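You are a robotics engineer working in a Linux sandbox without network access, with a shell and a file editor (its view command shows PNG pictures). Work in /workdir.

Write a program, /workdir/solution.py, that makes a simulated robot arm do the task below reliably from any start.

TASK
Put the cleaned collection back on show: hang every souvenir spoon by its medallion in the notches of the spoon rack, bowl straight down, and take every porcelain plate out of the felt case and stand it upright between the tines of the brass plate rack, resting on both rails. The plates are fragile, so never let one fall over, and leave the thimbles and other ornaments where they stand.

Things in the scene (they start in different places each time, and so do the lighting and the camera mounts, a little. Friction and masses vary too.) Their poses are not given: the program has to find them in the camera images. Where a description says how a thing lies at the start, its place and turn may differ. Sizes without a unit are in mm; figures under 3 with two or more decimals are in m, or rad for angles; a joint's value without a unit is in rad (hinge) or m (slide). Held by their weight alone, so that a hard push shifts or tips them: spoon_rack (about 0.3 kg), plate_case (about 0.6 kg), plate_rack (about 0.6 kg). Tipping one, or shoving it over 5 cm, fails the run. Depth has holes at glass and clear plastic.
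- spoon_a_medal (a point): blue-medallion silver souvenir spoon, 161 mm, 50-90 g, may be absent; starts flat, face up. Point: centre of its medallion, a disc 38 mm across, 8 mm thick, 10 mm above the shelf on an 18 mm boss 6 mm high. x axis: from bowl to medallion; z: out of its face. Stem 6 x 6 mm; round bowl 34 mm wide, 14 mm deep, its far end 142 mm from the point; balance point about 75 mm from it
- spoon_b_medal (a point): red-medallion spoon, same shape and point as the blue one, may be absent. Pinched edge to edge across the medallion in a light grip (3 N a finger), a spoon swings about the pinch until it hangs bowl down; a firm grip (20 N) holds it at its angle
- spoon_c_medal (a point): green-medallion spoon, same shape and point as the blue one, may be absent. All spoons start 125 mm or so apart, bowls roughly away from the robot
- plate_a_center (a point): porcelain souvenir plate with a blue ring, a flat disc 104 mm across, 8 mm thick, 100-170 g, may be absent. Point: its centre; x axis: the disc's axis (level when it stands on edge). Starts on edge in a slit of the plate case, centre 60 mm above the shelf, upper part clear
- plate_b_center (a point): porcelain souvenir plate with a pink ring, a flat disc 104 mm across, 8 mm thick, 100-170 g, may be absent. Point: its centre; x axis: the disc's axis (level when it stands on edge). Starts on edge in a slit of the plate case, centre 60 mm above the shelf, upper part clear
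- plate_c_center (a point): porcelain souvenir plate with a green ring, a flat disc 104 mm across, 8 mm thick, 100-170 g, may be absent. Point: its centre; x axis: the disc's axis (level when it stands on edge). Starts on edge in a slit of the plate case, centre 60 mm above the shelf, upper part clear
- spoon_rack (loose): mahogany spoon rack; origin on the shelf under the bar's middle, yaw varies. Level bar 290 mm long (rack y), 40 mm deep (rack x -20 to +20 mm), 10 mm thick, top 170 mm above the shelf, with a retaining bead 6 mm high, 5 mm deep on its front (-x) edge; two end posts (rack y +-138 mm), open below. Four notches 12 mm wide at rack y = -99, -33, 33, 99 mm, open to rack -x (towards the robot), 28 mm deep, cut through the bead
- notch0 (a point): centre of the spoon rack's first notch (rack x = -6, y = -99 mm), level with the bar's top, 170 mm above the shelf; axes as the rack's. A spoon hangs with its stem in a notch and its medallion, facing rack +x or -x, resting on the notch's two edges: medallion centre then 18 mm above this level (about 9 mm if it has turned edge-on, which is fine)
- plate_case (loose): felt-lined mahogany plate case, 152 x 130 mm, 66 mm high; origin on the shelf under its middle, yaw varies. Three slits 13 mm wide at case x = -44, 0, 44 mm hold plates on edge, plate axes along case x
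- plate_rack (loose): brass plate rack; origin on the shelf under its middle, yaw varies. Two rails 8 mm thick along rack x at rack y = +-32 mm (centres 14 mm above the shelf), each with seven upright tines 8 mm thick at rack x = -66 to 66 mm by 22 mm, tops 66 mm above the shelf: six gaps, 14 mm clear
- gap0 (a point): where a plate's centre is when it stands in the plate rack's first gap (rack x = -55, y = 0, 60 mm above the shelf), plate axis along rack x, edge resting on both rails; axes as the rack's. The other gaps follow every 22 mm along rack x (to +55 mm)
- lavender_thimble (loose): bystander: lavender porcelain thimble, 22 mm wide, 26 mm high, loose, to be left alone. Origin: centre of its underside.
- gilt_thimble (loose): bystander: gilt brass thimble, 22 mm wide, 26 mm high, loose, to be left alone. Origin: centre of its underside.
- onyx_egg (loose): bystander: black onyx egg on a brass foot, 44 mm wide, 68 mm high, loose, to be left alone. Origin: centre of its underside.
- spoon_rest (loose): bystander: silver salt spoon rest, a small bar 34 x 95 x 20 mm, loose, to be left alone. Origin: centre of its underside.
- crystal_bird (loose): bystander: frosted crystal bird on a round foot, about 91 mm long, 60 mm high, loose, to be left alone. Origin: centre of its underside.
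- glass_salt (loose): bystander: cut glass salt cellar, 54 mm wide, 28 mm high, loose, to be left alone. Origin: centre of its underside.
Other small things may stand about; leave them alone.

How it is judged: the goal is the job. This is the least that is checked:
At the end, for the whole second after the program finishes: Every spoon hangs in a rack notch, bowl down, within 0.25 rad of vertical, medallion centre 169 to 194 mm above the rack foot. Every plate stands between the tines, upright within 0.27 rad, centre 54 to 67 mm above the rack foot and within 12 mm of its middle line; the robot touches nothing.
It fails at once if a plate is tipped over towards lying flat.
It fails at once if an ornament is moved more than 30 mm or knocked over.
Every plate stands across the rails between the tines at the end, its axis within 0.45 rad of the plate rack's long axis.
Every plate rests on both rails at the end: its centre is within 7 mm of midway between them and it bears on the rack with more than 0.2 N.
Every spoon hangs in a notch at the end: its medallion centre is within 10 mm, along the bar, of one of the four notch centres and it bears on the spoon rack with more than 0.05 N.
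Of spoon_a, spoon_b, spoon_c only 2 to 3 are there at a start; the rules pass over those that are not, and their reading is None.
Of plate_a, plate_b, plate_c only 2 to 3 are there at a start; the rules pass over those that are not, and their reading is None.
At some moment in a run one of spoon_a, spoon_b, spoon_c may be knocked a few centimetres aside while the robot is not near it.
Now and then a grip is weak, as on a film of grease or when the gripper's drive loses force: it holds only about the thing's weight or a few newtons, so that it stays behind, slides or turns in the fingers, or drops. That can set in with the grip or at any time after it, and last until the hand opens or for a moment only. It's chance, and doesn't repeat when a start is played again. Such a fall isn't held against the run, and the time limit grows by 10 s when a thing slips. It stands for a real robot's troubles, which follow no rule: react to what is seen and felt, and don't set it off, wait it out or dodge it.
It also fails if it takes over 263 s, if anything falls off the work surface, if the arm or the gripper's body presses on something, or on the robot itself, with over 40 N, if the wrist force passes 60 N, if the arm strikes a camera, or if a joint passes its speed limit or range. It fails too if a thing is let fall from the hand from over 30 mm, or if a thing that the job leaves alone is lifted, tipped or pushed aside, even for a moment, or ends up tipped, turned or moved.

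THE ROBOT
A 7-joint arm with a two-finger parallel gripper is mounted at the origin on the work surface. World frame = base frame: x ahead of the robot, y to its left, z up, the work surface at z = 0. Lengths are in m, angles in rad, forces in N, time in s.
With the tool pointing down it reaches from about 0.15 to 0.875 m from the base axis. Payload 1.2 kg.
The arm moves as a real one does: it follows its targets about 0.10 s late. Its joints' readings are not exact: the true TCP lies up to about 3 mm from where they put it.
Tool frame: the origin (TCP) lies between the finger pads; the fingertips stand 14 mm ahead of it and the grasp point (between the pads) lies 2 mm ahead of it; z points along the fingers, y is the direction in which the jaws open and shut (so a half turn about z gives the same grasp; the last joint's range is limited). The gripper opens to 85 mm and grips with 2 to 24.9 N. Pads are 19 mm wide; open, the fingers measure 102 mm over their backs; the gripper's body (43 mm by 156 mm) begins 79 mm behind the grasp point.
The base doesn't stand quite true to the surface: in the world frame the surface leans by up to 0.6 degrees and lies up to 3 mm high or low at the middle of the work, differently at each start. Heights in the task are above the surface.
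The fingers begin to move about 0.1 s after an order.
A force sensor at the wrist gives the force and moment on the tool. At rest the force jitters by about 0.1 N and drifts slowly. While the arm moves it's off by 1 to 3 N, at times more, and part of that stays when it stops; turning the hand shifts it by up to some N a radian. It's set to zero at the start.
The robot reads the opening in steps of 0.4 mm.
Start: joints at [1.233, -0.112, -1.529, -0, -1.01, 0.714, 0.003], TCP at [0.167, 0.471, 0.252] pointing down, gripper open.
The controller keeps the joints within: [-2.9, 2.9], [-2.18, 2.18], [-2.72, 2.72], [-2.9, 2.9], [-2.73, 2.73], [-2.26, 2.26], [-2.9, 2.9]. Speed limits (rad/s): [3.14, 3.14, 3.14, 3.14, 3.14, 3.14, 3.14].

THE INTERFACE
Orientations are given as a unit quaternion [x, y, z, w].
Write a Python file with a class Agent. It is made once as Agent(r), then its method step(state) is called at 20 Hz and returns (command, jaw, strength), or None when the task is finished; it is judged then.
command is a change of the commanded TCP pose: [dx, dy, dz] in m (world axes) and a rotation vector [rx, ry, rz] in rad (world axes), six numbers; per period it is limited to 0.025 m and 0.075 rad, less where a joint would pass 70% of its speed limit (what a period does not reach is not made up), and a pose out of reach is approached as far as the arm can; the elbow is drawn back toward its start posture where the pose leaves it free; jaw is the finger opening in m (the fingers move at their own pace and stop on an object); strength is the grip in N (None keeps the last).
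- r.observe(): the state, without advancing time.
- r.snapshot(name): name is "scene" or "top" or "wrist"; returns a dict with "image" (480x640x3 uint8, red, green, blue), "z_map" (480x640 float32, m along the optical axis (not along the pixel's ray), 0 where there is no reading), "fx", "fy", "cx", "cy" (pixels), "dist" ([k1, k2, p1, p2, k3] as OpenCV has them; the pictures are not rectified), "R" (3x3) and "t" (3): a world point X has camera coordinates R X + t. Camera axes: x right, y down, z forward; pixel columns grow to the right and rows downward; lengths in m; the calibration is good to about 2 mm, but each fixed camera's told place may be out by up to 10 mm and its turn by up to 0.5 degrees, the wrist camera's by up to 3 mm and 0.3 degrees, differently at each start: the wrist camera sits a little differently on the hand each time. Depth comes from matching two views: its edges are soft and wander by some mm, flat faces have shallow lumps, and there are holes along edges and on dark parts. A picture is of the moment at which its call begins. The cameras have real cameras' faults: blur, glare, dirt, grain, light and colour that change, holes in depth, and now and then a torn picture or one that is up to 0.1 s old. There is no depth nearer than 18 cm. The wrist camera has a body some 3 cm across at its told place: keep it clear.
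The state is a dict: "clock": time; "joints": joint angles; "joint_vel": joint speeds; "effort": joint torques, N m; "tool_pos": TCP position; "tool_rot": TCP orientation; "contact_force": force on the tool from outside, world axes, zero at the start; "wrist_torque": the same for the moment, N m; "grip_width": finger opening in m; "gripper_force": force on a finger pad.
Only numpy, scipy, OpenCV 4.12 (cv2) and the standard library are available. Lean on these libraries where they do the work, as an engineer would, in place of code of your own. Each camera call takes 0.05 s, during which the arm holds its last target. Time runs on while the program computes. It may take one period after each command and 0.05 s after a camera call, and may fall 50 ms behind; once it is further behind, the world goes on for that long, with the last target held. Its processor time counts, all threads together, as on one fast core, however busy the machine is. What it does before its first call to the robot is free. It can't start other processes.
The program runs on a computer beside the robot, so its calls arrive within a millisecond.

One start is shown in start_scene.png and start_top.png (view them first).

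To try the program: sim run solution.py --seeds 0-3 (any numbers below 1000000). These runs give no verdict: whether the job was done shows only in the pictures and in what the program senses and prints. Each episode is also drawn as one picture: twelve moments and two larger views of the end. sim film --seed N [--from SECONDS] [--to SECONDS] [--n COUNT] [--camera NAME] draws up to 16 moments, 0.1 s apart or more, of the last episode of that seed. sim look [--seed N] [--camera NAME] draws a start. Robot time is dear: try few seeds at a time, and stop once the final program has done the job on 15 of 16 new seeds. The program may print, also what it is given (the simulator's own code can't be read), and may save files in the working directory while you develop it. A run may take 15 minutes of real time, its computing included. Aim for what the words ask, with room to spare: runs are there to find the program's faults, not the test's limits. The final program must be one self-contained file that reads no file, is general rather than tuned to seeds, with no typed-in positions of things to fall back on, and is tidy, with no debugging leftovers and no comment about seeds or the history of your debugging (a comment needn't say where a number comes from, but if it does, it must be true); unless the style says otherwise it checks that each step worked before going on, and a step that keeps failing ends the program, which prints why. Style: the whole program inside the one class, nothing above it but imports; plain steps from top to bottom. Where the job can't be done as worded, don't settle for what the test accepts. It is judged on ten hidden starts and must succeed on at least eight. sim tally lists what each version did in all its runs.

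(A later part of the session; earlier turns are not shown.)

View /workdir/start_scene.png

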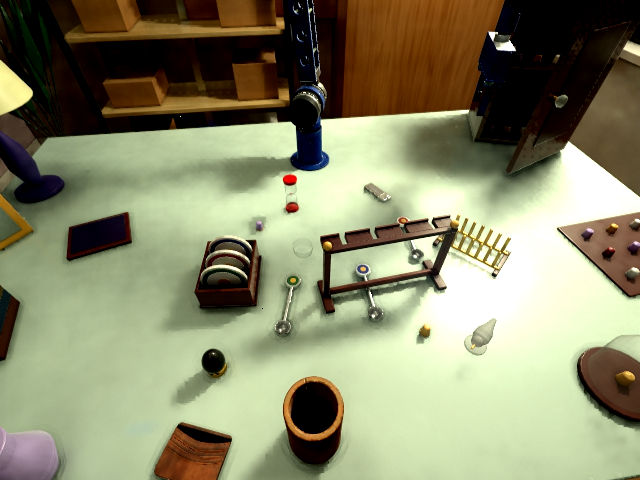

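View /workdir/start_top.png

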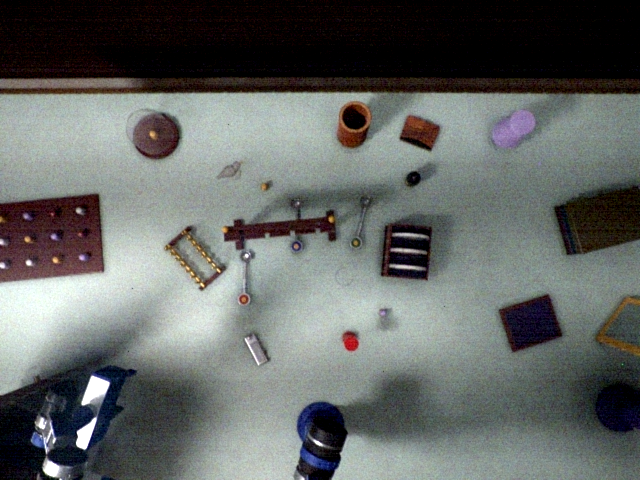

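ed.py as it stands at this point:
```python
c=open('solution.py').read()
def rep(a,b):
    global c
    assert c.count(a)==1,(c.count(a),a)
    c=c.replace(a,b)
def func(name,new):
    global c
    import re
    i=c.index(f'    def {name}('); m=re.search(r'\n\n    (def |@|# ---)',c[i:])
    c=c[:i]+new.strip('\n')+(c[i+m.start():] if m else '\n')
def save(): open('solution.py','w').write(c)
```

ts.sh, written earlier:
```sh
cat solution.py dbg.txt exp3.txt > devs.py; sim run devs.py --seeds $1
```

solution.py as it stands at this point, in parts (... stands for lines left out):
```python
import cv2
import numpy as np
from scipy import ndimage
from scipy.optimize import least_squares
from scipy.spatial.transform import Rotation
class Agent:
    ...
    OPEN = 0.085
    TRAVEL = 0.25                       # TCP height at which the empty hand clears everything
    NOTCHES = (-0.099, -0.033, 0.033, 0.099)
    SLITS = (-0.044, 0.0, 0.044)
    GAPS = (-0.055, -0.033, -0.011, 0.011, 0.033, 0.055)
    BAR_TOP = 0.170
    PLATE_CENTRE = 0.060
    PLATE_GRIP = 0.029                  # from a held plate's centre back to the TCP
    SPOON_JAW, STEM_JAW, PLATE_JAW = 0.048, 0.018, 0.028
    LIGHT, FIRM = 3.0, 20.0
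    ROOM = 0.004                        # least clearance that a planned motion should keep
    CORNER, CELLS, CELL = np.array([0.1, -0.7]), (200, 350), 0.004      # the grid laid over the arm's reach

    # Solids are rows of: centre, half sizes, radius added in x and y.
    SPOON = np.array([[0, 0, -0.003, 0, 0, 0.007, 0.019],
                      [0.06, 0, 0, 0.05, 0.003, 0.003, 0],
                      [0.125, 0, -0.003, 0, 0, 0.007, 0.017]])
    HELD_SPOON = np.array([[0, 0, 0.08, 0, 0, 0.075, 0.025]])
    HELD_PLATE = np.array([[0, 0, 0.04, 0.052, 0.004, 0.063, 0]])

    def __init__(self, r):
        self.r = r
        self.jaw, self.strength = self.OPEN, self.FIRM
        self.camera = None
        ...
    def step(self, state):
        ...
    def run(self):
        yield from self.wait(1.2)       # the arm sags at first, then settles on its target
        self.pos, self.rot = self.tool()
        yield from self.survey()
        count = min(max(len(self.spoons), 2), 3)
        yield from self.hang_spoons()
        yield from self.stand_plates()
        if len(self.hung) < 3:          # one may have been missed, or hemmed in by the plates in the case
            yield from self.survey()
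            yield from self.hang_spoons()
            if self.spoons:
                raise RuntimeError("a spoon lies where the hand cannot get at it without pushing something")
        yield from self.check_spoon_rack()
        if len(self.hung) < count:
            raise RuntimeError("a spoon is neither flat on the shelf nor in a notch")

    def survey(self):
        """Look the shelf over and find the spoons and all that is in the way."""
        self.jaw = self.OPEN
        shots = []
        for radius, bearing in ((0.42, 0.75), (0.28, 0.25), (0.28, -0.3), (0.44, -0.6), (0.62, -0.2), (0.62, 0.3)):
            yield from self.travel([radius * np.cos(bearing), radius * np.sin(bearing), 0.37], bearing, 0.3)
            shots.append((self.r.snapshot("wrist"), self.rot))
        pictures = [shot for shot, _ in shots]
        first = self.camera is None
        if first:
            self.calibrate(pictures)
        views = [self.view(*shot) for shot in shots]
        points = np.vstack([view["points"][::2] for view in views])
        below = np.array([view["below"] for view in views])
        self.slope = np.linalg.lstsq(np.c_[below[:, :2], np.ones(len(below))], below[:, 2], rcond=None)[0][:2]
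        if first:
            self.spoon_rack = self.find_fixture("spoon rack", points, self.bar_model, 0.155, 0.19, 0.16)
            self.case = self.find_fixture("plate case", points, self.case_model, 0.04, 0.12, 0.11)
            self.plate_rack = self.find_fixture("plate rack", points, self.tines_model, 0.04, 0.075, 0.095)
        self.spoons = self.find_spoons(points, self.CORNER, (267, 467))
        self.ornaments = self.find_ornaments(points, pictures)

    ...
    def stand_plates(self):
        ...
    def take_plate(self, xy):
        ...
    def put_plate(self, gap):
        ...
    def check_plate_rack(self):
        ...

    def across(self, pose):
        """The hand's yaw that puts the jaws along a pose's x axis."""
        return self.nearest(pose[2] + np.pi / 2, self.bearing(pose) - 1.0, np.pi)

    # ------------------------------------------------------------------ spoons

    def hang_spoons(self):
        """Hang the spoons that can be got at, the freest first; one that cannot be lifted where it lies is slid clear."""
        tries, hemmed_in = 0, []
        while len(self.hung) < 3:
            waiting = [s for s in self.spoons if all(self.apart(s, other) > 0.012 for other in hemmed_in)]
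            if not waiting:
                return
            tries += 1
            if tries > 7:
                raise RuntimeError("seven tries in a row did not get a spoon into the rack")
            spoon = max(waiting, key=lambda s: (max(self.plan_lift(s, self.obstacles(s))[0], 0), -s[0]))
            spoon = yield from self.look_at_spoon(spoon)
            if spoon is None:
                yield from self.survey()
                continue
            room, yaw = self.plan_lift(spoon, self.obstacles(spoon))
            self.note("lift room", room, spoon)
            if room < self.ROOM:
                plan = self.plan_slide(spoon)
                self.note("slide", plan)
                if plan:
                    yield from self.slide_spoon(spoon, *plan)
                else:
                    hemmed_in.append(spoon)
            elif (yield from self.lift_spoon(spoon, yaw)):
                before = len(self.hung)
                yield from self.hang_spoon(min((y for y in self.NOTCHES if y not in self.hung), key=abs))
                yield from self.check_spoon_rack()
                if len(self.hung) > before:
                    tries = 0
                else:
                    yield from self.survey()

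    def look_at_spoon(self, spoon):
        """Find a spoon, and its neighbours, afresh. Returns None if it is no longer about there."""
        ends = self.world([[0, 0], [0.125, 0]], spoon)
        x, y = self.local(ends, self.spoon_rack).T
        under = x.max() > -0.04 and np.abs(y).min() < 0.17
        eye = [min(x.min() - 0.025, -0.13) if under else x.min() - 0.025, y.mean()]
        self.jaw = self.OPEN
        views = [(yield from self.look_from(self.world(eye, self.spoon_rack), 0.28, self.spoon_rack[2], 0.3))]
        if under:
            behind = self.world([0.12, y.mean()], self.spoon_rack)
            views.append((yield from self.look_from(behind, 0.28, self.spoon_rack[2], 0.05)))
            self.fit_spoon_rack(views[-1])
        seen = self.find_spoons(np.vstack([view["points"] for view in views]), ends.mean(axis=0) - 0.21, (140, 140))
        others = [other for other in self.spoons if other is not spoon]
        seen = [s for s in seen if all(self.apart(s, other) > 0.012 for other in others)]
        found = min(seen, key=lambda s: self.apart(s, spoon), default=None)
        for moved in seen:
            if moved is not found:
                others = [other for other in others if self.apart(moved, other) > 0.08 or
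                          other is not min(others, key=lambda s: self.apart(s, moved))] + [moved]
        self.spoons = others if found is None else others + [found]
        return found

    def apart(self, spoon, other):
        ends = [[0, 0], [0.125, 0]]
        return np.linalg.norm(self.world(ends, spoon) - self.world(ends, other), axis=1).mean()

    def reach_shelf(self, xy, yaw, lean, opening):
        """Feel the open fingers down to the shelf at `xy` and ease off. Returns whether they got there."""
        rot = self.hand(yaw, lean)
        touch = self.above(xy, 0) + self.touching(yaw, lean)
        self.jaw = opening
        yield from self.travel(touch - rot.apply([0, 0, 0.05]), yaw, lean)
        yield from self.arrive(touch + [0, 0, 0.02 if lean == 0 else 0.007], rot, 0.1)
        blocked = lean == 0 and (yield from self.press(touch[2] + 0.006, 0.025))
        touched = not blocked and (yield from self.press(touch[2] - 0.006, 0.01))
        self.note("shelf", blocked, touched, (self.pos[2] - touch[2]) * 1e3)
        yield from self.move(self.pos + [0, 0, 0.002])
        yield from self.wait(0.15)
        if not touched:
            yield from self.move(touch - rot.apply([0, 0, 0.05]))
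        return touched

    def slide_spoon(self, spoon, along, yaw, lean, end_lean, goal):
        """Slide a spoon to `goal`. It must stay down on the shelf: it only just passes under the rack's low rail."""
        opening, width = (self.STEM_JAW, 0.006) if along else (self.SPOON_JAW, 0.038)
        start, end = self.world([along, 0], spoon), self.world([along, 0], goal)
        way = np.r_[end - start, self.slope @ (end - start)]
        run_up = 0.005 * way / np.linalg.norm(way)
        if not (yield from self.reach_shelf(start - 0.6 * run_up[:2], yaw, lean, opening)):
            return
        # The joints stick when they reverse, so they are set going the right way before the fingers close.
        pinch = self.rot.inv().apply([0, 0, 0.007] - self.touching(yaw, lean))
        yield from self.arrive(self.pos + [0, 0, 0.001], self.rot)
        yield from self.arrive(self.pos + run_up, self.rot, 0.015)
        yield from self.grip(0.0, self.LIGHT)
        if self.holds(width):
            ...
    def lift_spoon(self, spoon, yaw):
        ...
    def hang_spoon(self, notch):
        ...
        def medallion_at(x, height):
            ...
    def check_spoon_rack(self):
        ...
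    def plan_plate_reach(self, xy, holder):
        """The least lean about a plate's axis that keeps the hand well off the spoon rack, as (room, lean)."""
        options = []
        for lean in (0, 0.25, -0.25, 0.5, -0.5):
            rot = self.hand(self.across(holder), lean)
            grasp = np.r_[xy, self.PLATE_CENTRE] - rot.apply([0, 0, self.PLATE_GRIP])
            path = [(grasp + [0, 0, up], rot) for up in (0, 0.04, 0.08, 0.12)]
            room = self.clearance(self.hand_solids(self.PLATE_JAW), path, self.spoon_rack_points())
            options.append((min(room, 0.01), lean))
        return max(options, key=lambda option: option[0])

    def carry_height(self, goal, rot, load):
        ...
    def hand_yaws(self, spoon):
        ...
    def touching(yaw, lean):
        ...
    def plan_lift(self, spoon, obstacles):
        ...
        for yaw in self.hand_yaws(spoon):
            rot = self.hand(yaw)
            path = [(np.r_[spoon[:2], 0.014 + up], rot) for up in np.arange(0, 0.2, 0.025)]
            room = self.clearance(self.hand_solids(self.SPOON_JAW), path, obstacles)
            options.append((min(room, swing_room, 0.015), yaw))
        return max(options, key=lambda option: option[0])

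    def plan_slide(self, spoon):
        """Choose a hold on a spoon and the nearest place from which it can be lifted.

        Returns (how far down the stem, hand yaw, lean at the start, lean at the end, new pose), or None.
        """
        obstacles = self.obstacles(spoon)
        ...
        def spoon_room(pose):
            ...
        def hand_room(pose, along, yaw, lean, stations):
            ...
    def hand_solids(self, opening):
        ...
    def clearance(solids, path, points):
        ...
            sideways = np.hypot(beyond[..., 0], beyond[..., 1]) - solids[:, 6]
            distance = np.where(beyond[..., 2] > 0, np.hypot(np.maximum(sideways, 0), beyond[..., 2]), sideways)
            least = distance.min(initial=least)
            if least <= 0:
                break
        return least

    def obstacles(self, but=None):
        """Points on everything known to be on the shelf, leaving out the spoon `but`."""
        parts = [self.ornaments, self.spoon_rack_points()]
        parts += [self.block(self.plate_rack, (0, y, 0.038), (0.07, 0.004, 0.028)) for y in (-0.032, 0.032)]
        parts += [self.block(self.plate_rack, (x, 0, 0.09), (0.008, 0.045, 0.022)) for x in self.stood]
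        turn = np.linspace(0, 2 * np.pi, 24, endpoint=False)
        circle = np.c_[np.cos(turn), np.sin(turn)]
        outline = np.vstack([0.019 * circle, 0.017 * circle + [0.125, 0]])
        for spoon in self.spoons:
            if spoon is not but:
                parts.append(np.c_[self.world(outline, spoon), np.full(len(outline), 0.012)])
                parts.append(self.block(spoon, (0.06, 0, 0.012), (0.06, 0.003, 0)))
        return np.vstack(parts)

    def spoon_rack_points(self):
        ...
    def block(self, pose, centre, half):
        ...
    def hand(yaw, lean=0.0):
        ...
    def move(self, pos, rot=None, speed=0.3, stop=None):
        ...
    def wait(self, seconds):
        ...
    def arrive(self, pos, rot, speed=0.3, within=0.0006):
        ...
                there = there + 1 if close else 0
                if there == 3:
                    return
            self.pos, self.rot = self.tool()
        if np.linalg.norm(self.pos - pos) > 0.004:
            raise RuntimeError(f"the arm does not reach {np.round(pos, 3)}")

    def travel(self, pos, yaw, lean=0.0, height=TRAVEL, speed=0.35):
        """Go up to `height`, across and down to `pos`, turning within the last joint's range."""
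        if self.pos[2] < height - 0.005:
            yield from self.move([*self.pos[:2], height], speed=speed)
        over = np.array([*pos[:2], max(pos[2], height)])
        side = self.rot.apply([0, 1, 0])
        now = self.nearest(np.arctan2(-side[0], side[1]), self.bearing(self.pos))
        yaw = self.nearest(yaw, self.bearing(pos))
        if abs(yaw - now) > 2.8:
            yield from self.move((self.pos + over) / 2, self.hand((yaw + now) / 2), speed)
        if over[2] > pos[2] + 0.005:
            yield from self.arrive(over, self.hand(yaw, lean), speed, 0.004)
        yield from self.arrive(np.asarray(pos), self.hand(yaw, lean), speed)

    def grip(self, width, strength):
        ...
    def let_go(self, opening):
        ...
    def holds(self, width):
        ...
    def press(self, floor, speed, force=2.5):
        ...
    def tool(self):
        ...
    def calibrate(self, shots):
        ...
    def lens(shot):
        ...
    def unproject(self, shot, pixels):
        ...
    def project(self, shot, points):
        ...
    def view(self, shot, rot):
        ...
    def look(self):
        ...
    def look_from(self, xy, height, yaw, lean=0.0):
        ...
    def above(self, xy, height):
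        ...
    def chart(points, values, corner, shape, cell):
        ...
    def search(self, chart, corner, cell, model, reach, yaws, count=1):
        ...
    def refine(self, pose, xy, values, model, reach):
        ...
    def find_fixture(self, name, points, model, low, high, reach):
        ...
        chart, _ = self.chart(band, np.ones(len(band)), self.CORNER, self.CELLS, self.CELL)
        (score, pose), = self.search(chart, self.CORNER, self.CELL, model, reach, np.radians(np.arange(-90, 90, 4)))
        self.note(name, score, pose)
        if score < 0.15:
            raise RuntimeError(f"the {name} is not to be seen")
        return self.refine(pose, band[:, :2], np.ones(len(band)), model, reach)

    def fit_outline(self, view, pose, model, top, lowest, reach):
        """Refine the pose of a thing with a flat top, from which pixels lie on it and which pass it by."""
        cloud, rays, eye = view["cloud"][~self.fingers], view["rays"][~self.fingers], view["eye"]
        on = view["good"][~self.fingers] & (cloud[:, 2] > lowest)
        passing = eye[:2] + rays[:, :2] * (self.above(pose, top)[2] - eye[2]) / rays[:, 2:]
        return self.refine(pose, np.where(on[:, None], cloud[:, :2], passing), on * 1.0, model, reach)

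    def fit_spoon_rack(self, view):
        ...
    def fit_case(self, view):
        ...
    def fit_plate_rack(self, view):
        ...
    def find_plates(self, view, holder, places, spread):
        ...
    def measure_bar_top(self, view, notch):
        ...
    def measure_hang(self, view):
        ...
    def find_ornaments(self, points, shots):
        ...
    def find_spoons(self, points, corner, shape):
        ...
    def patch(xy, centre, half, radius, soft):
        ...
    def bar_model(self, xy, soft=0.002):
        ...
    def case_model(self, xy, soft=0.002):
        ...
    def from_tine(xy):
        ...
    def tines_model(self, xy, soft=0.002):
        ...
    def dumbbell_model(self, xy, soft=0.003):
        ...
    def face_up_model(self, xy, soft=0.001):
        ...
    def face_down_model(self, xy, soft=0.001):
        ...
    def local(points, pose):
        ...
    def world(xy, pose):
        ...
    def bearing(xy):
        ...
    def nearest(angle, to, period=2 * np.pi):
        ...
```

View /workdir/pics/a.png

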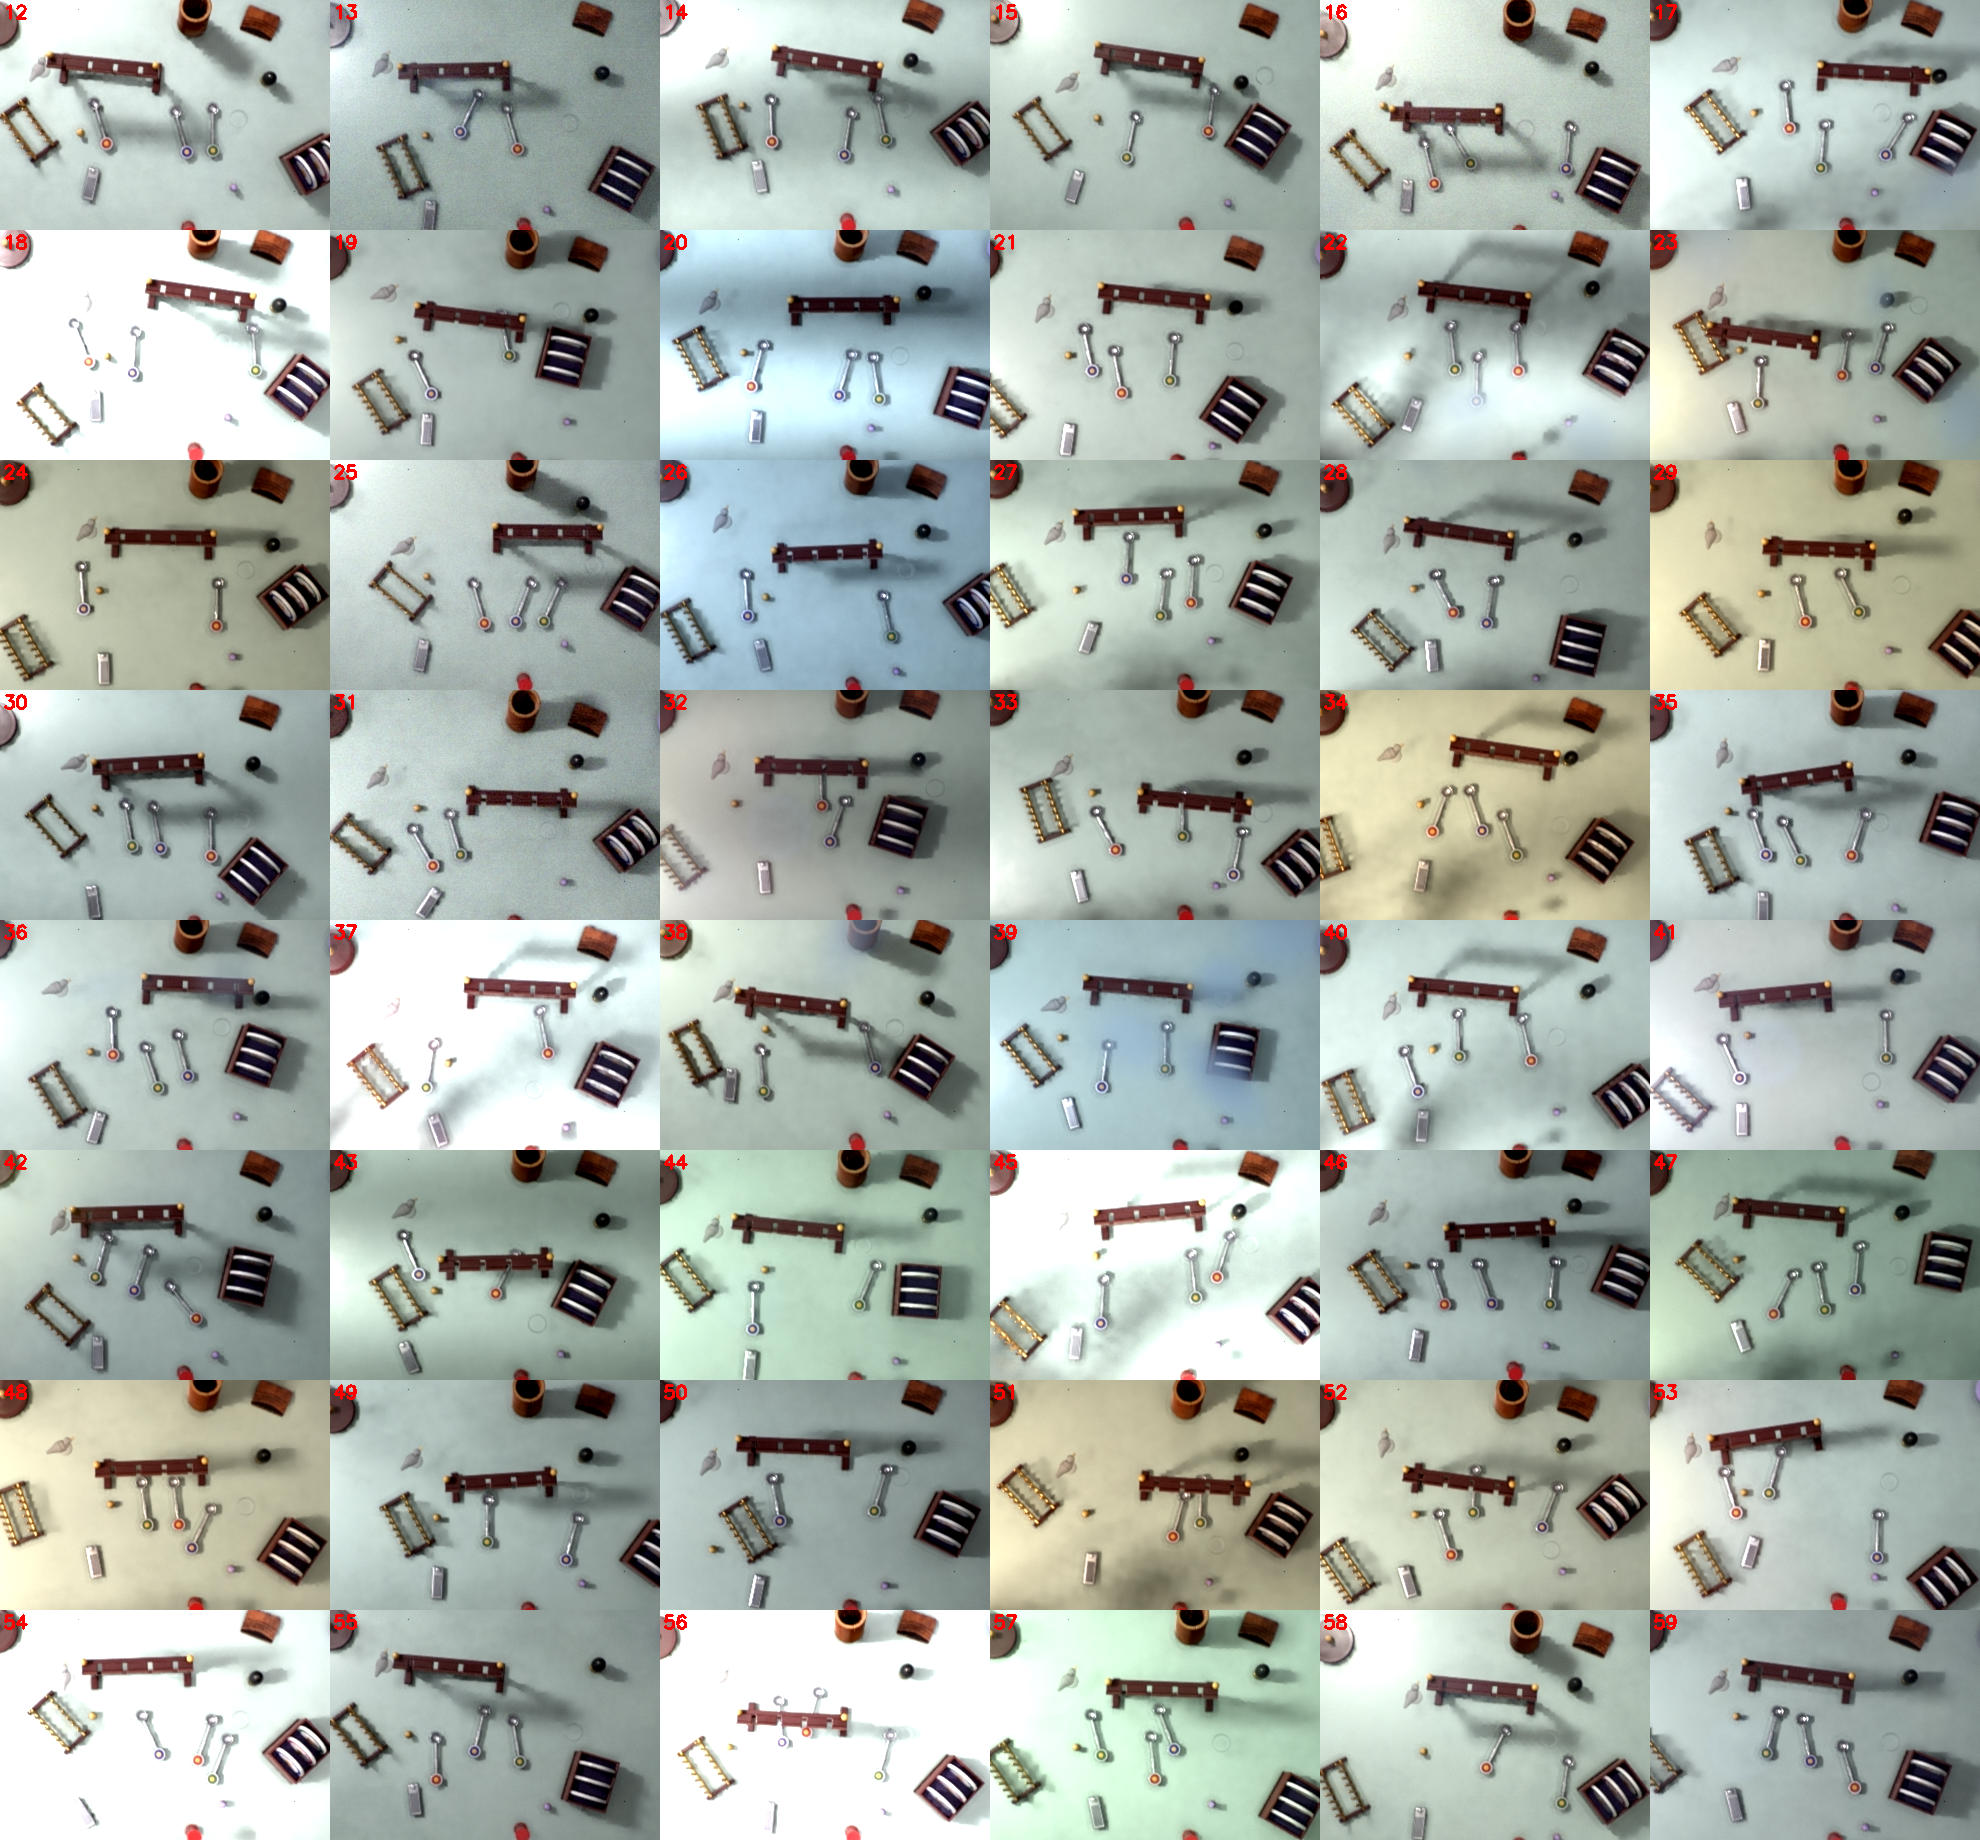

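```bash
cd /workdir; python3 - <<'E'
from ed import *
rep('''    CORNER, CELLS''','''    RACK_BACK, RACK_FORWARD = 0.035, 0.03       # how far the spoon rack may be moved to free a spoon
    CORNER, CELLS''')
rep('''    HELD_SPOON =''','''    SPOON_RACK = np.array([[0, 0, 0.168, 0.02, 0.145, 0.008, 0],            # bar
                           [0.014, 0, 0.021, 0.005, 0.13, 0.009, 0],        # low rail
                           [0.012, 0.138, 0.094, 0.008, 0.008, 0.094, 0],   # posts
                           [0.012, -0.138, 0.094, 0.008, 0.008, 0.094, 0],
                           [0.012, 0.138, 0.008, 0.045, 0.01, 0.004, 0],    # feet
                           [0.012, -0.138, 0.008, 0.045, 0.01, 0.004, 0]])
    HELD_SPOON =''')
func('spoon_rack_points','''
    def spoon_rack_points(self, pose):
        blocks = [(solid[:3], solid[3:6]) for solid in self.SPOON_RACK]
        blocks += [((-0.005, y, 0.127), (0.008, 0.019, 0.081)) for y in self.hung]
        return np.vstack([self.block(pose, *block) for block in blocks])
''')
rep('''    def obstacles(self, but=None):
        """Points on everything known to be on the shelf, leaving out the spoon `but`."""
        parts = [self.ornaments, self.spoon_rack_points()]''','''    def obstacles(self, but=None, with_rack=True):
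        """Points on everything known to be on the shelf, leaving out the spoon `but`."""
        parts = [self.ornaments, self.spoon_rack_points(self.spoon_rack)] if with_rack else [self.ornaments]''')
rep('''            room = self.clearance(self.hand_solids(self.PLATE_JAW), path, self.spoon_rack_points())
''','''            solids = np.vstack([self.hand_solids(self.PLATE_JAW), self.HELD_PLATE])
            room = self.clearance(solids, path, self.spoon_rack_points(self.spoon_rack))
''')
rep('''            self.case = self.find_fixture(''','''            self.spoon_rack_start = self.spoon_rack
            self.case = self.find_fixture(''')
func('hang_spoons','''
    def hang_spoons(self):
        """Hang the spoons that can be got at. One that cannot be lifted where it lies is first got clear."""
        tries, hemmed_in = 0, []
        while len(self.hung) < 3:
            waiting = [s for s in self.spoons if all(self.apart(s, other) > 0.012 for other in hemmed_in)]
            if not waiting:
                return
            tries += 1
            if tries > 10:
                raise RuntimeError("ten moves in a row did not get a spoon into the rack")
            spoon = max(waiting, key=lambda s: (self.pinned(s, self.spoon_rack), self.plan_lift(s, self.obstacles(s))[0]))
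            spoon = yield from self.look_at_spoon(spoon)
            if spoon is None:
                yield from self.survey()
                continue
            room, yaw = self.plan_lift(spoon, self.obstacles(spoon))
            self.note("lift room", room, spoon, "pinned", self.pinned(spoon, self.spoon_rack), self.spoon_rack - self.spoon_rack_start)
            if self.pinned(spoon, self.spoon_rack):
                if not (yield from self.unpin()):
                    hemmed_in.append(spoon)
            elif room < self.ROOM:
                plan = self.plan_slide(spoon)
                self.note("slide", plan)
                if plan:
                    yield from self.slide_spoon(spoon, *plan)
                else:
                    hemmed_in.append(spoon)
            elif (yield from self.lift_spoon(spoon, yaw)):
                before = len(self.hung)
                yield from self.hang_spoon(min((y for y in self.NOTCHES if y not in self.hung), key=abs))
                yield from self.check_spoon_rack()
                if len(self.hung) > before:
                    tries, hemmed_in = 0, []
                else:
                    yield from self.survey()

    def pinned(self, spoon, rack):
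        """How far the rack must go back for its low rail to be well off a spoon; 0 if it does not stand on it."""
        x, y = self.local(self.world([[0, 0], [0.125, 0]], spoon), rack).T
        under = x.min() - 0.018 < 0.019 and x.max() + 0.018 > 0.009 and np.abs(y).min() < 0.138
        return x.max() + 0.017 if under else 0.0

    def unpin(self):
        """Take one step to get the spoon rack off the spoons it stands on. Returns False if there is none.

        The rack rides along on a spoon that is pulled, so the spoon cannot be drawn out. Instead the
        rack is lifted and set a little way back; where that falls short, the spoon is drawn forward first.
        """
        start = self.spoon_rack_start
        spoons = [spoon for spoon in self.spoons if self.pinned(spoon, self.spoon_rack)]
        wanted = min(max(self.pinned(spoon, start) for spoon in spoons), self.RACK_BACK)
        for distance in np.linspace(wanted, 0, 6):
            back = np.r_[self.world([distance, 0], start), start[2]]
            if self.rack_may_go(back):
                break
        for spoon in sorted(spoons, key=lambda s: self.pinned(s, back)):
            plan = self.pinned(spoon, back) and self.plan_drag(spoon, self.pinned(spoon, back))
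            self.note("drag", self.pinned(spoon, back), plan)
            if plan:
                yield from self.slide_spoon(spoon, *plan)
                return True
        ends = [[0, -0.1], [0, 0.1]]
        if np.abs(self.world(ends, back) - self.world(ends, self.spoon_rack)).max() < 0.006:
            return False
        yield from self.set_rack_back(back)
        return True

    def set_rack_back(self, goal):
        """Take the spoon rack by the middle of its bar, raise it just off the shelf and set it down at `goal`."""
        yaw = self.across(self.spoon_rack)
        grasp = self.above(self.spoon_rack, self.BAR_TOP + 0.002)
        self.jaw = 0.06
        yield from self.travel(grasp + [0, 0, 0.03], yaw)
        if not (yield from self.press(grasp[2], 0.04)):
            yield from self.grip(0.0, 24.0)
        self.note("rack grip", self.state["grip_width"])
        if self.holds(0.04):
            yield from self.arrive(grasp + [0, 0, 0.007], self.rot, within=0.002)
            over = np.r_[goal[:2], self.pos[2]]
            yield from self.arrive(over, self.hand(yaw + goal[2] - self.spoon_rack[2]), 0.06, 0.002)
            yield from self.press(grasp[2] - 0.005, 0.012, 4.0)
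        yield from self.let_go(0.054)
        yield from self.move(self.pos + [0, 0, 0.03], speed=0.1)
''')
func('slide_spoon','''
    def slide_spoon(self, spoon, hold, goal):
        """Take a spoon by `hold`, which is (how far down the stem, hand yaw, lean), and slide it to `goal`."""
        along, yaw, lean = hold
        opening, width = (self.STEM_JAW, 0.006) if along else (self.SPOON_JAW, 0.038)
        start, end = self.world([along, 0], spoon), self.world([along, 0], goal)
        if not (yield from self.reach_shelf(start, yaw, lean, opening)):
            return
        yield from self.grip(0.0, 10.0)
        way = np.r_[end - start, self.slope @ (end - start) + 0.001]
        rot = self.hand(yaw + goal[2] - spoon[2], lean)
        if not (yield from self.move(self.pos + way, rot, 0.06, lambda: not self.holds(width))):
            self.spoons = [goal if s is spoon else s for s in self.spoons]
        yield from self.wait(0.2)
        yield from self.let_go(opening)
        yield from self.move(self.pos - self.rot.apply([0, 0, 0.05]), speed=0.1)
''')
func('plan_slide','''
    def hold_room(self, hold, spoon, pose, obstacles, with_way_in):
        """The hand's clearance when it has brought a spoon to `pose`; if asked, on its way in or out as well."""
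        along, yaw, lean = hold
        yaw += pose[2] - spoon[2]
        rot = self.hand(yaw, lean)
        touch = np.r_[self.world([along, 0], pose), 0] + self.touching(yaw, lean)
        wrist = touch - rot.apply([0, 0, 0.29])
        if np.hypot(*wrist[:2]) < 0.2 or abs(yaw - self.bearing(wrist)) > 2.6:
            return 0.0
        stations = [(0, 0)] + with_way_in * [(0.025, 0), *((0.05, up) for up in np.arange(0, 0.2, 0.03))]
        path = [(touch - rot.apply([0, 0, back]) + [0, 0, up], rot) for back, up in stations]
        return self.clearance(self.hand_solids(self.STEM_JAW if along else self.SPOON_JAW), path, obstacles)

    def plan_holds(self, spoon, obstacles):
        """The best few ways to take hold of a lying spoon, as (room, hold), the roomiest first."""
        best = []
        for along, skew in ((0, 0), (0.07, 0), (0, 0.35), (0, -0.35), (0.04, 0), (0.092, 0), (0, 0.7), (0, -0.7)):
            holds = [(along, yaw + skew, lean) for lean in (0, 0.3, -0.3, 0.55, -0.55, 0.75, 0.95)
                     for yaw in self.hand_yaws(spoon)]
            rooms = [min(self.hold_room(hold, spoon, spoon, obstacles, True), 2 * self.ROOM) for hold in holds]
            best.append((max(rooms), holds[np.argmax(rooms)]))
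        return sorted((option for option in best if option[0] > 0), key=lambda option: -option[0])[:4]

    def slide_path(self, spoon, goal, obstacles):
        """The poses on the way to `goal`, or None unless the spoon keeps or gains distance from all things."""
        def room(pose):
            return self.clearance(self.SPOON, [(np.r_[pose[:2], 0.01], Rotation.from_euler("Z", pose[2]))], obstacles)

        length = np.linalg.norm(goal[:2] - spoon[:2]) + 0.125 * abs(goal[2] - spoon[2])
        shares = np.linspace(0, 1, 6 + int(length / 0.012)) ** 1.5
        wanted = np.minimum(room(spoon) - 0.0005 + 0.15 * length * shares, 0.007)
        poses = [spoon + share * (goal - spoon) for share in shares]
        return poses if all(room(pose) >= least for pose, least in zip(poses, wanted)) else None

    def plan_slide(self, spoon):
        """A hold on a spoon and the nearest pose from which it can be lifted, or None."""
        obstacles = self.obstacles(spoon)
        obstacles = obstacles[np.linalg.norm(obstacles[:, :2] - spoon[:2], axis=1) < 0.45]
        low = obstacles[obstacles[:, 2] < 0.03]
        holds = self.plan_holds(spoon, obstacles)
        if not holds:
            return None
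        steps = (0, 0.025, -0.025, 0.05, -0.05, 0.08, -0.08, 0.11, -0.11, 0.15, -0.15)
        shifts = [np.array([dx, dy, turn, 0]) for dx in steps for dy in steps for turn in (0, 0.35, -0.35) if dx or dy]
        best_room, best = 0.0, None
        for shift in sorted(shifts, key=lambda s: np.hypot(s[0], s[1]) + 0.1 * abs(s[2])):
            goal = spoon + shift
            poses = 0.28 < np.hypot(*goal[:2]) < 0.78 and self.slide_path(spoon, goal, low)
            if not poses or self.plan_lift(goal, obstacles)[0] < 0.011:
                continue
            for room, hold in holds:
                for pose in reversed(poses):
                    if room > best_room:
                        room = min(room, self.hold_room(hold, spoon, pose, obstacles, pose is poses[-1]))
                if room > best_room:
                    best_room, best = room, (hold, goal)
                if best_room >= min(self.ROOM, holds[0][0]):
                    return best
        return best

    def plan_drag(self, spoon, wanted):
        """A hold and a goal that draw a spoon, with the rack on it, up to `wanted` towards the robot, or None."""
        rack = self.spoon_rack
        y = self.local(self.world([0.09, 0], spoon), rack)[1]
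        allowed = self.local(self.world([0, y], rack), self.spoon_rack_start)[0] + self.RACK_FORWARD
        if allowed < min(wanted, 0.012):
            return None
        others = self.obstacles(spoon, with_rack=False)
        holds = self.plan_holds(spoon, self.obstacles(spoon))
        far_foot = np.array([0.012, -np.copysign(0.12, y)])
        for distance in np.arange(min(wanted, allowed), 0.007, -0.01):
            turn = distance / (y - far_foot[1])
            swung = np.r_[self.world(-far_foot, np.r_[self.world(far_foot, rack), rack[2] + turn]), rack[2] + turn]
            if not self.rack_may_go(swung):
                continue
            after = np.vstack([others, self.spoon_rack_points(swung)])
            for aside in (0, 0.4, -0.4):
                goal = spoon + np.r_[self.world([-distance, aside * distance], rack) - rack[:2], 0, 0]
                for room, hold in holds if self.slide_path(spoon, goal, others) else ():
                    if min(room, self.hold_room(hold, spoon, goal, after, True)) > self.ROOM / 2:
                        return hold, goal
        return None

    def rack_may_go(self, goal):
        """Whether the spoon rack stays clear of the ornaments on its way to `goal`."""
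        poses = np.linspace(self.spoon_rack, goal, 8)
        path = [(np.r_[pose[:2], 0], Rotation.from_euler("Z", pose[2])) for pose in poses]
        now = self.clearance(self.SPOON_RACK, path[:1], self.ornaments)
        return self.clearance(self.SPOON_RACK, path[1:], self.ornaments) > np.clip(now - 0.001, 0, 0.008)
''')
rep('''            behind = self.world([0.12, y.mean()], self.spoon_rack)
            views.append((yield from self.look_from(behind, 0.28, self.spoon_rack[2], 0.05)))
            self.fit_spoon_rack(views[-1])
''','''            behind = self.world([0.1, 0.2 * y.mean()], self.spoon_rack)
            views.append((yield from self.look_from(behind, 0.32, self.spoon_rack[2])))
            self.find_spoon_rack(views[-1]["points"])
            self.fit_spoon_rack(views[-1])
''')
rep('''            self.spoon_rack = self.find_fixture("spoon rack", points, self.bar_model, 0.155, 0.19, 0.16)
''','''            self.find_spoon_rack(points)
''')
rep('''    def fit_outline(''','''    def find_spoon_rack(self, points):
        self.spoon_rack = self.find_fixture("spoon rack", points, self.bar_model, 0.155, 0.21, 0.16)

    def fit_outline(''')
rep("height=TRAVEL, speed=0.35","height=TRAVEL, speed=0.45")
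save()
E
rm d/run_*; time sh ts.sh 1,8,33,43 > out.txt; cat > show.sh <<'E'
grep -v '\] plate \(-\?0\|rack\|case\)\|carry\|stem pts\|pinch\|\] spoon 0\|spoon rack 0\|drawn' out.txt | sed 's/\(\.[0-9]\{4\}\)[0-9]*/\1/g'
E
sh show.sh
```

```text
seed 1: ran (184.02 s, 12.28 s of it while the program computed)
  peaks (forces smoothed over 0.04 s; joint_speed as a share of its limit): {'wrist_N': 7.0, 'joint_speed': 0.47}
  printed:
    key 61715
    [20.4] lift room -0.0423 [ 0.523 -0.089  0.125  0.01 ] pinned 0.1219 [ 0.001 -0.    -0.002]
    [20.4] drag 0.0257 ((0, 0.2395, 0.55), array([ 0.442, -0.041,  0.24 ,  0.01 ]))
    [26.6] shelf False True -0.0963
    [33.8] lift room -0.0413 [ 0.516 -0.087  0.105  0.01 ] pinned 0.1319 [-0.018 -0.001  0.144]
    [33.8] drag 0.0 0.0
    [33.8] drag 0.0817 ((0.07, 0.1047, -0.3), array([ 0.5  , -0.088,  0.105,  0.01 ]))
    [39.4] shelf False True 2.076
    [47.2] lift room -0.043 [ 0.499 -0.085  0.115  0.01 ] pinned 0.1301 [-0.031 -0.002  0.072]
    [47.2] drag 0.0 0.0
    [47.2] drag 0.0647 None
    [53.0] rack grip 0.04
    [63.8] lift room 0.0 [ 0.494 -0.084  0.104  0.01 ] pinned 0.0576 [ 0.037 -0.002 -0.001]
    [63.8] drag 0.0595 ((0, -0.2463, 0.55), array([ 0.443, -0.1  ,  0.104,  0.01 ]))
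    [69.8] shelf False True -0.0028
    [77.8] lift room -0.0009 [ 0.443 -0.101  0.099  0.01 ] pinned 0.0521 [-0.004 -0.016 -0.388]
    [77.8] drag 0.0 0.0
    [77.8] drag 0.0105 ((0, -0.6006, 0.55), array([ 0.434, -0.096,  0.099,  0.01 ]))
    [84.3] shelf False True -0.5117
    [90.6] lift room -0.0028 [ 0.436 -0.097  0.146  0.01 ] pinned 0.0498 [-0.01  -0.008 -0.458]
    [90.6] drag 0.0 0.0
    [90.6] drag 0.0 0.0
    [96.2] rack grip 0.04
    [105.3] lift room 0.002 [ 0.436 -0.096  0.114  0.01 ] pinned 0.0 [ 0.036 -0.003 -0.   ]
    [105.3] slide ((0.07, 0.1143, 0.55), array([ 0.411, -0.121,  0.114,  0.01 ]))
    [111.8] shelf False True 0.3084
    [118.3] lift room 0.015 [0.483 0.16  0.268 0.01 ] pinned 0.0 [ 0.036 -0.003 -0.   ]
    [123.5] shelf False True 2.4704
    [129.0] hang [-0.192  0.005  0.981] [578.468 -56.305 -76.907] 0.1674 0.1669
    [133.4] seated True 0.4232 0.0376
    [136.8] spoon rack [578.432 -56.333 -76.528] [0, 1258, 0, 0]
    [140.4] lift room 0.015 [ 0.428 -0.043  0.31   0.01 ] pinned 0.0 [ 0.037 -0.003  0.   ]
    [146.4] shelf False True 0.5445
    [151.8] hang [-0.197 -0.012  0.98 ] [578.472 -56.469 -78.66 ] 0.1673 0.1668
    [156.4] seated True 0.6704 0.0376
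    [159.7] spoon rack [578.479 -56.341 -75.476] [0, 1232, 1272, 0]
    [163.6] lift room 0.015 [ 0.413 -0.121  0.112  0.01 ] pinned 0.0 [ 0.037 -0.003  0.   ]
    [169.5] shelf False True 0.5002
    [174.8] hang [-0.041 -0.029  0.999] [578.399 -56.026 -75.399] 0.1675 0.1671
    [178.9] seated True 0.2364 0.0376
    [182.1] spoon rack [578.562 -56.452 -76.67 ] [1216, 1197, 1233, 0]
    [182.5] spoon rack [578.512 -56.402 -75.26 ] [1235, 1227, 1280, 0]
    Done: 0 plates stand and 3 spoons hang.
seed 8: ran (114.35 s, 6.75 s of it while the program computed)
  peaks (forces smoothed over 0.04 s; joint_speed as a share of its limit): {'wrist_N': 5.71, 'joint_speed': 0.48}
  printed:
    key 94484
    [18.0] lift room 0.0 [0.526 0.155 6.03  0.01 ] pinned 0.0622 [ 0.001 -0.    -0.005]
    [18.0] drag 0.0281 ((0, -0.6033, 0.55), array([0.498, 0.142, 6.03 , 0.01 ]))
    [24.2] shelf False True -1.4653
    [32.6] lift room 0.0 [0.496 0.142 6.064 0.01 ] pinned 0.0579 [-0.021 -0.011  0.146]
    [32.6] drag 0.0 0.0
    [38.1] rack grip 0.0396
    [48.9] lift room 0.0065 [0.498 0.142 6.066 0.01 ] pinned 0.0 [0.033 0.002 0.   ]
    [54.8] shelf False True -0.5915
    [59.9] hang [-0.195  0.013  0.98 ] [635.718 104.971  66.219] 0.1683 0.1682
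    [64.6] seated True -0.6617 0.0376
    [68.1] spoon rack [635.576 104.747  67.418] [0, 1242, 0, 0]
    [70.1] lift room 0.015 [ 0.43  -0.095  5.879  0.01 ] pinned 0.0 [0.034 0.002 0.002]
    [76.0] shelf False True 0.544
    [81.4] hang [-0.123 -0.008  0.992] [635.579 105.08   65.379] 0.1682 0.1685
    [86.8] seated True -0.7581 0.0376
    [90.3] spoon rack [635.526 104.704  66.005] [0, 1245, 1289, 0]
    [92.5] lift room 0.0104 [ 0.432 -0.167  5.77   0.01 ] pinned 0.0 [0.034 0.002 0.   ]
    [98.6] shelf False True 0.4583
    [104.7] hang [-0.068 -0.024  0.997] [635.955 105.239  68.078] 0.1683 0.1681
    [109.4] seated True -0.7076 0.0376
    [112.5] spoon rack [635.563 104.527  67.49 ] [1188, 1185, 1162, 0]
    [112.8] spoon rack [635.578 104.249  67.414] [1221, 1236, 1248, 0]
    Done: 0 plates stand and 3 spoons hang.
seed 33: ran (134.03 s, 6.78 s of it while the program computed)
  peaks (forces smoothed over 0.04 s; joint_speed as a share of its limit): {'wrist_N': 6.43, 'joint_speed': 0.43}
  printed:
    key 89362
    [21.7] lift room -0.002 [ 0.473 -0.071  0.002  0.01 ] pinned 0.0509 [ 0.002 -0.    -0.001]
    [21.7] drag 0.0178 ((0, 0.0015, 0.55), array([ 0.455, -0.07 ,  0.002,  0.01 ]))
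    [27.7] shelf False True -2.614
    [34.8] lift room -0.0029 [ 0.456 -0.071  0.013  0.01 ] pinned 0.0498 [-0.012  0.     0.094]
    [34.8] drag 0.0 0.0
    [40.2] rack grip 0.0396
    [51.0] lift room 0.0072 [ 0.457 -0.07   0.007  0.01 ] pinned 0.0 [ 0.035 -0.003  0.   ]
    [57.5] shelf False True -1.2936
    [63.1] hang [-0.133 -0.017  0.991] [595.437 -97.961 -74.285] 0.1681 0.1686
    [67.5] seated True -0.9207 0.0376
    [71.4] spoon rack [594.929 -97.727 -74.379] [0, 1200, 0, 0]
    [73.3] lift room 0.015 [0.43  0.118 0.509 0.01 ] pinned 0.0 [ 0.035 -0.003  0.   ]
    [78.8] shelf False True -0.0344
    [84.1] hang [-0.136  0.012  0.99 ] [595.06  -97.808 -75.323] 0.1679 0.1685
    [88.6] seated True -0.5829 0.0376
    [94.6] spoon rack [595.023 -97.447 -73.414] [0, 1204, 1221, 0]
    [96.5] lift room -0.0028 [ 0.31  -0.189  6.068  0.01 ] pinned 0.0 [ 0.035 -0.003  0.001]
    [96.5] slide ((0.07, -0.2152, 0), array([ 0.285, -0.214,  6.068,  0.01 ]))
    [102.3] shelf False True -0.3698
    [108.2] lift room 0.015 [ 0.287 -0.213  6.064  0.01 ] pinned 0.0 [ 0.035 -0.003  0.001]
    [113.6] shelf False True -0.4778
    [119.6] hang [-0.057 -0.03   0.998] [595.712 -97.537 -73.078] 0.1683 0.1688
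    [123.8] seated True -0.6718 0.0376
    [131.2] spoon rack [594.948 -97.895 -74.074] [1182, 1239, 1252, 0]
    [132.5] spoon rack [595.02  -97.947 -73.612] [1161, 1179, 1229, 0]
    Done: 0 plates stand and 3 spoons hang.
seed 43: ran (122.73 s, 7.18 s of it while the program computed)
  peaks (forces smoothed over 0.04 s; joint_speed as a share of its limit): {'wrist_N': 5.24, 'joint_speed': 0.45}
  printed:
    key 36658
    [21.9] lift room -0.0007 [ 0.493 -0.007  5.817  0.01 ] pinned 0.0518 [ 0.001  0.    -0.002]
    [21.9] drag 0.0177 ((0, -0.4657, 0.55), array([ 0.475, -0.007,  5.817,  0.01 ]))
    [28.6] shelf False True -0.6847
    [35.4] lift room -0.0004 [ 0.477 -0.007  5.805  0.01 ] pinned 0.0524 [-0.012  0.001 -0.088]
    [35.4] drag 0.0 0.0
    [41.1] rack grip 0.04
    [50.5] lift room 0.007 [ 0.477 -0.008  5.837  0.01 ] pinned 0.0 [ 0.035  0.001 -0.001]
    [56.3] shelf False True 0.5244
    [61.1] hang [-0.107  0.002  0.994] [602.28   -7.572  35.808] 0.1716 0.171
    [65.5] seated True -0.6667 0.0376
    [69.5] spoon rack [602.262  -7.781  36.911] [0, 1331, 0, 0]
    [72.0] lift room 0.0 [0.547 0.214 0.412 0.01 ] pinned 0.0 [ 0.035  0.001 -0.   ]
    [72.0] slide ((0.07, 0.4120, 0), array([0.627, 0.239, 0.762, 0.01 ]))
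    [77.9] shelf False True 1.828
    [86.1] lift room 0.013 [0.627 0.237 0.754 0.01 ] pinned 0.0 [ 0.035  0.001 -0.   ]
    [92.0] shelf False True 1.389
    [98.5] hang [-0.104  0.015  0.994] [602.131  -7.639  35.416] 0.1713 0.1712
    [102.8] seated True -0.5644 0.0376
    [105.9] spoon rack [602.174  -7.668  36.876] [0, 1321, 1313, 0]
    [121.2] spoon rack [602.156  -7.679  36.312] [0, 1324, 1302, 0]
    Done: 0 plates stand and 2 spoons hang.
4 run

real	4m15.645s
user	0m0.046s
sys	0m0.005s
```

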